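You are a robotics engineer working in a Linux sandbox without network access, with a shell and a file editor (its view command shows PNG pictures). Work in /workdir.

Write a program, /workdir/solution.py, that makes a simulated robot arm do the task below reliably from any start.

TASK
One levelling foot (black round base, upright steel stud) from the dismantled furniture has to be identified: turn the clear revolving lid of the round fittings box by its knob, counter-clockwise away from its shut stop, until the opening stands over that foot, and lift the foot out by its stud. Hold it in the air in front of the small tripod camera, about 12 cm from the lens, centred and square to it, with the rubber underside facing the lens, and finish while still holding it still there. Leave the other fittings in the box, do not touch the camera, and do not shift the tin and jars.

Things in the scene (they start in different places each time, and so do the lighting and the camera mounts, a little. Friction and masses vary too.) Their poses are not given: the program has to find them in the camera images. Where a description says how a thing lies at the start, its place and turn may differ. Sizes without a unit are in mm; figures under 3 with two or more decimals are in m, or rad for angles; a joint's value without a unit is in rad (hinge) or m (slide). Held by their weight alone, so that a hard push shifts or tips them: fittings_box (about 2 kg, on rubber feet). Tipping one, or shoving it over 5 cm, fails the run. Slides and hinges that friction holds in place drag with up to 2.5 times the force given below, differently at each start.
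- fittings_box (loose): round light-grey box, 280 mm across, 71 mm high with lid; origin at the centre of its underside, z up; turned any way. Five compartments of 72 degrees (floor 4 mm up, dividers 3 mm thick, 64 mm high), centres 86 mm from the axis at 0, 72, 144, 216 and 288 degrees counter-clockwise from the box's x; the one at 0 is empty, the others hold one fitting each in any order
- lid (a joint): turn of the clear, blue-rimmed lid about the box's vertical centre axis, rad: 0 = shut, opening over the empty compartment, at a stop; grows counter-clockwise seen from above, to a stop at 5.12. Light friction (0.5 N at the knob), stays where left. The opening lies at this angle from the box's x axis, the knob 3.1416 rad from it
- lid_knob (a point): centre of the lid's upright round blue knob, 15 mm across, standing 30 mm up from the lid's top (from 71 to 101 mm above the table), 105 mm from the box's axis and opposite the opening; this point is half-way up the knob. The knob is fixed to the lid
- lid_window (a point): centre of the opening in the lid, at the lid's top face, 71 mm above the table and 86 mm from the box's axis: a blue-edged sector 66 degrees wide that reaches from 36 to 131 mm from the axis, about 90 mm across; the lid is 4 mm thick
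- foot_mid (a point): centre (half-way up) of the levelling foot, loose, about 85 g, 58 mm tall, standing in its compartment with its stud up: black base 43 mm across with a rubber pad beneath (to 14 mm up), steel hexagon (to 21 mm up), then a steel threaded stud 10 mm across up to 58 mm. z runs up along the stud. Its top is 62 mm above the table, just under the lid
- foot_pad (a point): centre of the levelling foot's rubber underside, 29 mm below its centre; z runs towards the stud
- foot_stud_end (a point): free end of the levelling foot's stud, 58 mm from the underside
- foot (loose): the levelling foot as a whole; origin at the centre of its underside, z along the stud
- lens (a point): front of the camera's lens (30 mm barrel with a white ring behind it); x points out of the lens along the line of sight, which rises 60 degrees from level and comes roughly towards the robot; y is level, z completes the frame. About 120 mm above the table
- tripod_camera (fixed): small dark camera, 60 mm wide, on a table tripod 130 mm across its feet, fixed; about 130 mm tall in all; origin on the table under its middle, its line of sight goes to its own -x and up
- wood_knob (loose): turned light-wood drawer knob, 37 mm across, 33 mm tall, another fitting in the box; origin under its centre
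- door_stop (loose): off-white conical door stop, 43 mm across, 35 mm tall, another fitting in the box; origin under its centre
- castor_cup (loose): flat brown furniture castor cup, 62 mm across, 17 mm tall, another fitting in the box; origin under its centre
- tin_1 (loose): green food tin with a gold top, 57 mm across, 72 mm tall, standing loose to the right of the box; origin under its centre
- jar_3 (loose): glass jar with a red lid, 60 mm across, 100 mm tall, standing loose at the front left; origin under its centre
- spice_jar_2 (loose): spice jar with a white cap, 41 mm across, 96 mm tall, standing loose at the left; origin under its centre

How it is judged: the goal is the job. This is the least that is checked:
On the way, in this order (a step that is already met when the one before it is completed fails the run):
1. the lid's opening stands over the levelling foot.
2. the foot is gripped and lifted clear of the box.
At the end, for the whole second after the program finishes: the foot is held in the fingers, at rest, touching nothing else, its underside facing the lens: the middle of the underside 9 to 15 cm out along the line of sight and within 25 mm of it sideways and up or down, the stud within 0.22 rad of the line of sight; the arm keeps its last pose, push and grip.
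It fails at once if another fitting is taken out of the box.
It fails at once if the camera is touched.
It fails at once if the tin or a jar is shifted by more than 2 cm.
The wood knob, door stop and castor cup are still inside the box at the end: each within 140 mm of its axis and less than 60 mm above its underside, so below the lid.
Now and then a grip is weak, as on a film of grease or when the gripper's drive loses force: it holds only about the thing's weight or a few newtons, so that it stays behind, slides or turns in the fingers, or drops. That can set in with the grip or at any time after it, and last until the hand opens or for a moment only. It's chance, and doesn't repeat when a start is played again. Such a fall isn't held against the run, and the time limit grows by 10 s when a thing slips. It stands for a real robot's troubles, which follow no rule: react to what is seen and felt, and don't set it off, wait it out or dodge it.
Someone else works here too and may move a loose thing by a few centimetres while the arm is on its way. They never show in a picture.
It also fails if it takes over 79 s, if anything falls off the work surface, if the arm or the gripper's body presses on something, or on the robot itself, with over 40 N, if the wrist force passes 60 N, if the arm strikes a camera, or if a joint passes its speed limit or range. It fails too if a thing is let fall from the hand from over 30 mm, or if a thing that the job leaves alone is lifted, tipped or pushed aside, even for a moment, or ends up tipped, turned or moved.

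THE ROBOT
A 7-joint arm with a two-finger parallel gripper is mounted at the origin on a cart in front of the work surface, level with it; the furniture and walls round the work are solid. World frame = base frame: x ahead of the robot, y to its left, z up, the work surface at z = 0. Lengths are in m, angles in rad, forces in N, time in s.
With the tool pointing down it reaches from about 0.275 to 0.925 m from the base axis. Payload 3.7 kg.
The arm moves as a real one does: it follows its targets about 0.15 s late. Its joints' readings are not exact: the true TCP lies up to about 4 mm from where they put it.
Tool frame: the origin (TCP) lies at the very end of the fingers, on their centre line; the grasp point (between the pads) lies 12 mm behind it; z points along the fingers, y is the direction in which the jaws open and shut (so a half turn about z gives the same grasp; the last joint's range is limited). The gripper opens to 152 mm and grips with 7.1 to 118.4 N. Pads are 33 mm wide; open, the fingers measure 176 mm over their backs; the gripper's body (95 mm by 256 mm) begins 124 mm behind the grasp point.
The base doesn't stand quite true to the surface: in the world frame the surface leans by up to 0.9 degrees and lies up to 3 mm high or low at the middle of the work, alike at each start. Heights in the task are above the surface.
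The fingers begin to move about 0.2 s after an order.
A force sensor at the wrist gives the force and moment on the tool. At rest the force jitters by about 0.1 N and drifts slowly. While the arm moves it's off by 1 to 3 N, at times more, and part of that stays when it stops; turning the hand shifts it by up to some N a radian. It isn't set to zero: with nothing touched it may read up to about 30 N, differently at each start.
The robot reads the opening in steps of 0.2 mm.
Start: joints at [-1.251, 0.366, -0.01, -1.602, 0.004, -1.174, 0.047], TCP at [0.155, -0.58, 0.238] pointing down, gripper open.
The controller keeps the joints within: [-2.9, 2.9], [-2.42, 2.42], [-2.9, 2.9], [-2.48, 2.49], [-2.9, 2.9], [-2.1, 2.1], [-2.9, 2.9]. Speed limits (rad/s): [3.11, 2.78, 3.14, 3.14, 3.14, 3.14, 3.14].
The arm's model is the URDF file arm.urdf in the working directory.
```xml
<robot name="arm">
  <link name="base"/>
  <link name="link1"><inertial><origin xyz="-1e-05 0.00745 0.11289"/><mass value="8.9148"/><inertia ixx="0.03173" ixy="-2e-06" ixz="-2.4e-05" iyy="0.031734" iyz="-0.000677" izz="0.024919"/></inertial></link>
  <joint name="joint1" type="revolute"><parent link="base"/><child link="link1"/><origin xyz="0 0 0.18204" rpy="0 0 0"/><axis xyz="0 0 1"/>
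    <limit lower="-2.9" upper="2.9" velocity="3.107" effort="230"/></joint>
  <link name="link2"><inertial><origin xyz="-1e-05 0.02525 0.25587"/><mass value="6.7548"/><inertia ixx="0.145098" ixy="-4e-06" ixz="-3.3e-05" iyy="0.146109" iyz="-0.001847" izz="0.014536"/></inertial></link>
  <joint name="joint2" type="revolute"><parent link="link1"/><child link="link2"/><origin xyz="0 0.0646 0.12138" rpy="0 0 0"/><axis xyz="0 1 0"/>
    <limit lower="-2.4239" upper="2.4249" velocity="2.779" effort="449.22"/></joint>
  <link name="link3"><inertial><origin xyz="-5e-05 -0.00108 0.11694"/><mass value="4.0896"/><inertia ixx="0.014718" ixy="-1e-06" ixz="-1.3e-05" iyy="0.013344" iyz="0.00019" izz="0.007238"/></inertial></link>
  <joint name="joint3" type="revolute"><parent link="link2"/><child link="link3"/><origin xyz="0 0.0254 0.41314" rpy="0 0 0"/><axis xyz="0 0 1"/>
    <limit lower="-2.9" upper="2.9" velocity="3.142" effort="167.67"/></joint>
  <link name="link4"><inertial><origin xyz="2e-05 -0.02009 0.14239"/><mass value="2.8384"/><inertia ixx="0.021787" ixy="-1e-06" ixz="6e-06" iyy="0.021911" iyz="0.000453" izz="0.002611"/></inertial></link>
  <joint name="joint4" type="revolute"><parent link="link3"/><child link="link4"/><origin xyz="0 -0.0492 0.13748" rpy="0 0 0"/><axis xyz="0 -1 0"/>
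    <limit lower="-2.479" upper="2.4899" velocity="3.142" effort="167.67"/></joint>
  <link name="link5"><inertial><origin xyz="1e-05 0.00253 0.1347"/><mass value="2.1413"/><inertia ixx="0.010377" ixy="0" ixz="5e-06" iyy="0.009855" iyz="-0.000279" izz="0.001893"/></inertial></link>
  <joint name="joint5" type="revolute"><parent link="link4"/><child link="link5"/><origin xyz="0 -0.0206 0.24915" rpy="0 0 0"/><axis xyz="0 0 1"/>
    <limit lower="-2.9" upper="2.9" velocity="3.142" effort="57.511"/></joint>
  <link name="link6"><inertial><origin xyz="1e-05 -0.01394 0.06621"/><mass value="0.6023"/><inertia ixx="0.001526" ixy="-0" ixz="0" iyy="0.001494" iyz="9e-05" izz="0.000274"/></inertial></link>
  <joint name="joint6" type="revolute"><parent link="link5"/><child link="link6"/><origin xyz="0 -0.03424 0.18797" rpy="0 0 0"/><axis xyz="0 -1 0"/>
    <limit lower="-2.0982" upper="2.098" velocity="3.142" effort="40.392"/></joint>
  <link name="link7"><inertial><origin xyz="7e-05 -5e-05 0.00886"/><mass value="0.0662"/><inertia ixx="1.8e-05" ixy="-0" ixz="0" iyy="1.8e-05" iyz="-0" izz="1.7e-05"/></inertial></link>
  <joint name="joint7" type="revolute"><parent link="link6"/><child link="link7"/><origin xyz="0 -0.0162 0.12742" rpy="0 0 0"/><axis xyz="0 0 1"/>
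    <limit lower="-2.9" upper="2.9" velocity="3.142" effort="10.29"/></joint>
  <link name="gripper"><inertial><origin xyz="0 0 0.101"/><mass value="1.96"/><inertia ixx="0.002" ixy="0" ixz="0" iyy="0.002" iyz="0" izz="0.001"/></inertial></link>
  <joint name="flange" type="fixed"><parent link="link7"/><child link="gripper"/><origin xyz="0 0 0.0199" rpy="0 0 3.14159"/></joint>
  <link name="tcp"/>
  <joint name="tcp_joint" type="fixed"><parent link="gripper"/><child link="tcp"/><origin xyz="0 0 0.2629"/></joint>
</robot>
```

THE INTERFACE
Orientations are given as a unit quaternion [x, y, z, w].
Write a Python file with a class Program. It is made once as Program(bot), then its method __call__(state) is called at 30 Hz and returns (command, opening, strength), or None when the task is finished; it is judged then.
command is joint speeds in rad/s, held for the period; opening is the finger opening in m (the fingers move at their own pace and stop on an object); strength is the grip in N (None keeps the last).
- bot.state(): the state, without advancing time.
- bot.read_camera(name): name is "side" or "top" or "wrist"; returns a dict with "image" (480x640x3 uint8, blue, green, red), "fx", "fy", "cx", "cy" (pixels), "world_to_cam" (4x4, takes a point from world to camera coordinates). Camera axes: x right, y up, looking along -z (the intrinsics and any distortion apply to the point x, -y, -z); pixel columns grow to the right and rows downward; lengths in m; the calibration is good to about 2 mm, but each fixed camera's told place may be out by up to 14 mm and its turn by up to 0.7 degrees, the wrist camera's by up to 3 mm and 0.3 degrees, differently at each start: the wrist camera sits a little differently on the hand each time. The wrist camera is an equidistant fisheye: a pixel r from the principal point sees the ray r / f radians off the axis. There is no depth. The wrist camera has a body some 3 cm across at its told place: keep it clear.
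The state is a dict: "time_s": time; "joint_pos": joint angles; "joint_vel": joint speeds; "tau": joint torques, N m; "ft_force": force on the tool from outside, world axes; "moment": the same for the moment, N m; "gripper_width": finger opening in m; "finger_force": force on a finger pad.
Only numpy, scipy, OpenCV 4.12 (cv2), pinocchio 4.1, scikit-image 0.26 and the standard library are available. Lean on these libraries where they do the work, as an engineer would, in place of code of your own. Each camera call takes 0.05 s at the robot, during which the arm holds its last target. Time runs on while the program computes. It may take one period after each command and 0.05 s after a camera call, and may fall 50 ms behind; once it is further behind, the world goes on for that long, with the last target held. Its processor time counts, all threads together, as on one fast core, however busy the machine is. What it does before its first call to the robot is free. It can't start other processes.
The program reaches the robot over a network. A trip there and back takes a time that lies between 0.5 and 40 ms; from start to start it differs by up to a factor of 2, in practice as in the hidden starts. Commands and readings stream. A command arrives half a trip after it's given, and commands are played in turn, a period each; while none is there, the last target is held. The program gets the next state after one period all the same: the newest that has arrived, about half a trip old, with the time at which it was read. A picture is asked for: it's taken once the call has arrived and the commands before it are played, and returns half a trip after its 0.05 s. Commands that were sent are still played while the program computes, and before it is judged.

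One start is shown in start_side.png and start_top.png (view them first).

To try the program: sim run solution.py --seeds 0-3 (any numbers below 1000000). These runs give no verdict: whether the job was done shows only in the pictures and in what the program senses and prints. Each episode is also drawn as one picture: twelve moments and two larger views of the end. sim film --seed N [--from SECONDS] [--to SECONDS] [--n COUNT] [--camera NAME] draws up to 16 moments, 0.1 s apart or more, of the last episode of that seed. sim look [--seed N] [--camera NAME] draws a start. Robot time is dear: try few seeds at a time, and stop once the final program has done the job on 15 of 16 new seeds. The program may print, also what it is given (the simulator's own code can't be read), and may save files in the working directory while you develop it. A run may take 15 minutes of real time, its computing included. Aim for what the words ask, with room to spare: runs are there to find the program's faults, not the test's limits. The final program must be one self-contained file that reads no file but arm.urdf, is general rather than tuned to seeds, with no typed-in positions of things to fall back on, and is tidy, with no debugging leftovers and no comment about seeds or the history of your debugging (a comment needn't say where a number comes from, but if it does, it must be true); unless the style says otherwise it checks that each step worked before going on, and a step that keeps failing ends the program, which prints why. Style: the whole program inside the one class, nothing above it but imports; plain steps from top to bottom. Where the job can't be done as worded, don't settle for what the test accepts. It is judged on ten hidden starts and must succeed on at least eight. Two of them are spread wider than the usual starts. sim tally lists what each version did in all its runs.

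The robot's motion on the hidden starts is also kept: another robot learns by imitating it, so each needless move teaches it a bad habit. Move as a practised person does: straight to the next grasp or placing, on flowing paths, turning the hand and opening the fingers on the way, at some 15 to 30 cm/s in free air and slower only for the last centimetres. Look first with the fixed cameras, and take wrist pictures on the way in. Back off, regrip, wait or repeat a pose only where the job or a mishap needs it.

View /workdir/start_side.png

View /workdir/start_top.png

```bash
cd /workdir; ls -la; sim --help; cat arm.urdf | head -50; nproc
```

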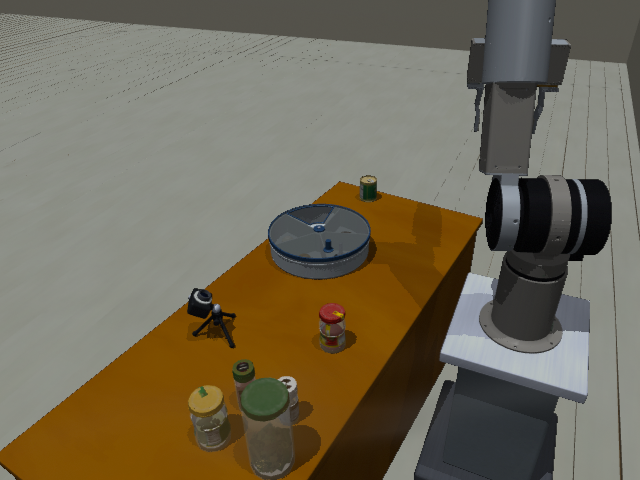

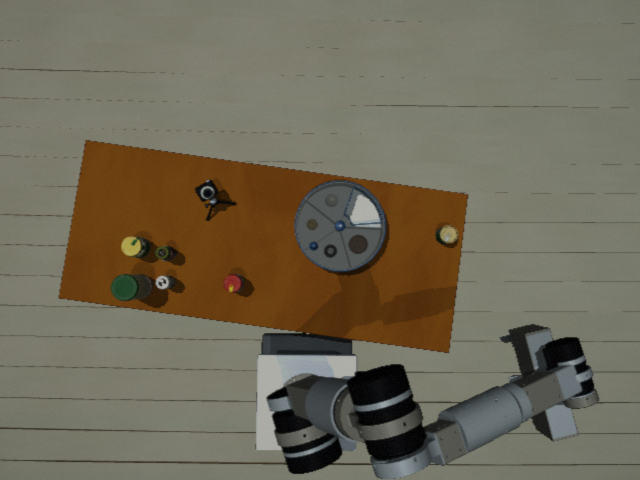

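```text
total 716
drwxr-xr-x  3 agent agent   4096 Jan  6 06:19 .
drwxr-xr-x 23 root  root    4096 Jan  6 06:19 ..
-rw-r--r--  1 agent agent   3485 Jan  1  1970 arm.urdf
drwxr-xr-x  2 agent agent   4096 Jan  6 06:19 pics
-rw-r--r--  1 agent agent 311258 Jan  1  1970 start_side.png
-rw-r--r--  1 agent agent 402366 Jan  1  1970 start_top.png
usage: sim [-h] {run,look,film,tally} ...

positional arguments:
  {run,look,film,tally}

options:
  -h, --help            show this help message and exit
<robot name="arm">
  <link name="base"/>
  <link name="link1"><inertial><origin xyz="-1e-05 0.00745 0.11289"/><mass value="8.9148"/><inertia ixx="0.03173" ixy="-2e-06" ixz="-2.4e-05" iyy="0.031734" iyz="-0.000677" izz="0.024919"/></inertial></link>
  <joint name="joint1" type="revolute"><parent link="base"/><child link="link1"/><origin xyz="0 0 0.18204" rpy="0 0 0"/><axis xyz="0 0 1"/>
    <limit lower="-2.9" upper="2.9" velocity="3.107" effort="230"/></joint>
  <link name="link2"><inertial><origin xyz="-1e-05 0.02525 0.25587"/><mass value="6.7548"/><inertia ixx="0.145098" ixy="-4e-06" ixz="-3.3e-05" iyy="0.146109" iyz="-0.001847" izz="0.014536"/></inertial></link>
  <joint name="joint2" type="revolute"><parent link="link1"/><child link="link2"/><origin xyz="0 0.0646 0.12138" rpy="0 0 0"/><axis xyz="0 1 0"/>
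    <limit lower="-2.4239" upper="2.4249" velocity="2.779" effort="449.22"/></joint>
  <link name="link3"><inertial><origin xyz="-5e-05 -0.00108 0.11694"/><mass value="4.0896"/><inertia ixx="0.014718" ixy="-1e-06" ixz="-1.3e-05" iyy="0.013344" iyz="0.00019" izz="0.007238"/></inertial></link>
  <joint name="joint3" type="revolute"><parent link="link2"/><child link="link3"/><origin xyz="0 0.0254 0.41314" rpy="0 0 0"/><axis xyz="0 0 1"/>
    <limit lower="-2.9" upper="2.9" velocity="3.142" effort="167.67"/></joint>
  <link name="link4"><inertial><origin xyz="2e-05 -0.02009 0.14239"/><mass value="2.8384"/><inertia ixx="0.021787" ixy="-1e-06" ixz="6e-06" iyy="0.021911" iyz="0.000453" izz="0.002611"/></inertial></link>
  <joint name="joint4" type="revolute"><parent link="link3"/><child link="link4"/><origin xyz="0 -0.0492 0.13748" rpy="0 0 0"/><axis xyz="0 -1 0"/>
    <limit lower="-2.479" upper="2.4899" velocity="3.142" effort="167.67"/></joint>
  <link name="link5"><inertial><origin xyz="1e-05 0.00253 0.1347"/><mass value="2.1413"/><inertia ixx="0.010377" ixy="0" ixz="5e-06" iyy="0.009855" iyz="-0.000279" izz="0.001893"/></inertial></link>
  <joint name="joint5" type="revolute"><parent link="link4"/><child link="link5"/><origin xyz="0 -0.0206 0.24915" rpy="0 0 0"/><axis xyz="0 0 1"/>
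    <limit lower="-2.9" upper="2.9" velocity="3.142" effort="57.511"/></joint>
  <link name="link6"><inertial><origin xyz="1e-05 -0.01394 0.06621"/><mass value="0.6023"/><inertia ixx="0.001526" ixy="-0" ixz="0" iyy="0.001494" iyz="9e-05" izz="0.000274"/></inertial></link>
  <joint name="joint6" type="revolute"><parent link="link5"/><child link="link6"/><origin xyz="0 -0.03424 0.18797" rpy="0 0 0"/><axis xyz="0 -1 0"/>
    <limit lower="-2.0982" upper="2.098" velocity="3.142" effort="40.392"/></joint>
  <link name="link7"><inertial><origin xyz="7e-05 -5e-05 0.00886"/><mass value="0.0662"/><inertia ixx="1.8e-05" ixy="-0" ixz="0" iyy="1.8e-05" iyz="-0" izz="1.7e-05"/></inertial></link>
  <joint name="joint7" type="revolute"><parent link="link6"/><child link="link7"/><origin xyz="0 -0.0162 0.12742" rpy="0 0 0"/><axis xyz="0 0 1"/>
    <limit lower="-2.9" upper="2.9" velocity="3.142" effort="10.29"/></joint>
  <link name="gripper"><inertial><origin xyz="0 0 0.101"/><mass value="1.96"/><inertia ixx="0.002" ixy="0" ixz="0" iyy="0.002" iyz="0" izz="0.001"/></inertial></link>
  <joint name="flange" type="fixed"><parent link="link7"/><child link="gripper"/><origin xyz="0 0 0.0199" rpy="0 0 3.14159"/></joint>
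  <link name="tcp"/>
  <joint name="tcp_joint" type="fixed"><parent link="gripper"/><child link="tcp"/><origin xyz="0 0 0.2629"/></joint>
</robot>4
```

```bash
cd /workdir; for c in run look film tally; do sim $c --help; done; ls pics; mkdir -p d
cat > grab.py <<'E'
import numpy as np, pickle, time, os
class Program:
    def __init__(s,bot):
        d={n:bot.read_camera(n) for n in("side","top","wrist")}
        d['state']=bot.state()
        k=len(os.listdir('d'))
        pickle.dump(d,open(f'd/start_{time.time():.3f}.pk','wb'))
        for n in("side","top","wrist"): print(n,{k:v for k,v in d[n].items() if k!='image'})
        print(d['state'])
    def __call__(s,st): return None
E
sim run grab.py --seeds 0; ls d pics
```

```text
usage: sim run [-h] [--seeds SEEDS] [--film] program

positional arguments:
  program

options:
  -h, --help     show this help message and exit
  --seeds SEEDS
  --film
usage: sim look [-h] [--seed SEED] [--camera CAMERA]

options:
  -h, --help       show this help message and exit
  --seed SEED
  --camera CAMERA
usage: sim film [-h] [--seed SEED] [--from START] [--to STOP] [--n N]
                [--camera CAMERA]

options:
  -h, --help       show this help message and exit
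  --seed SEED
  --from START
  --to STOP
  --n N
  --camera CAMERA
usage: sim tally [-h] [program]

positional arguments:
  program

options:
  -h, --help  show this help message and exit
seed 0: ran (1.45 s)
  peaks (forces smoothed over 0.04 s; joint_speed as a share of its limit): {'wrist_N': 0.04, 'joint_speed': 0.0}
  printed:
    side {'fx': 513.4635711616534, 'fy': 513.4635711616534, 'cx': 323.40762783650086, 'cy': 234.5705123672892, 'world_to_cam': array([[-0.91133019, -0.41136226, -0.01607413,  0.45529585],
           [ 0.2061509 , -0.48980685,  0.84710746, -0.18654525],
           [-0.35634126,  0.76868091,  0.53117847, -1.18606072],
           [ 0.        ,  0.        ,  0.        ,  1.        ]])}
    top {'fx': 577.9737900975294, 'fy': 577.9737900975294, 'cx': 313.8220006894353, 'cy': 232.58697546029873, 'world_to_cam': array([[-0.00306029, -0.99995524,  0.00895312,  0.01266139],
           [ 0.9971437 , -0.00237578,  0.07549037, -0.53382341],
           [-0.07546572,  0.00915857,  0.99710634, -1.82795639],
           [ 0.        ,  0.        ,  0.        ,  1.        ]])}
    wrist {'fx': 371.64829954431775, 'fy': 371.64829954431775, 'cx': 315.9862912584338, 'cy': 239.29316397295565, 'world_to_cam': array([[-0.96609414, -0.25818609,  0.00143682, -0.00535095],
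           [ 0.25329501, -0.94884157, -0.18852402, -0.56430503],
           [ 0.0500376 , -0.18176801,  0.98206753, -0.59635108],
           [ 0.        ,  0.        ,  0.        ,  1.        ]])}
    {'time_s': 0.15, 'joint_pos': array([-1.25119587,  0.3668749 , -0.00998684, -1.60256335,  0.00403288,
           -1.17369032,  0.04680179]), 'joint_vel': array([ 0.00029695,  0.00164134,  0.00091487, -0.0009859 ,  0.00077462,
            0.00055628,  0.00147813]), 'tau': array([-3.21724063e-01, -6.98138981e+01, -2.67251455e+00,  2.96238414e+01,
           -1.15089481e+00, -2.71457419e-02,  2.25543657e-03]), 'ft_force': array([  9.01614904,  17.77402952, -29.72918944]), 'moment': array([ 0.61211231, -0.021834  ,  0.17954174]), 'finger_force': 0.0, 'gripper_width': 0.152582}
1 run
d:
start_1799216399.878.pk

pics:
```

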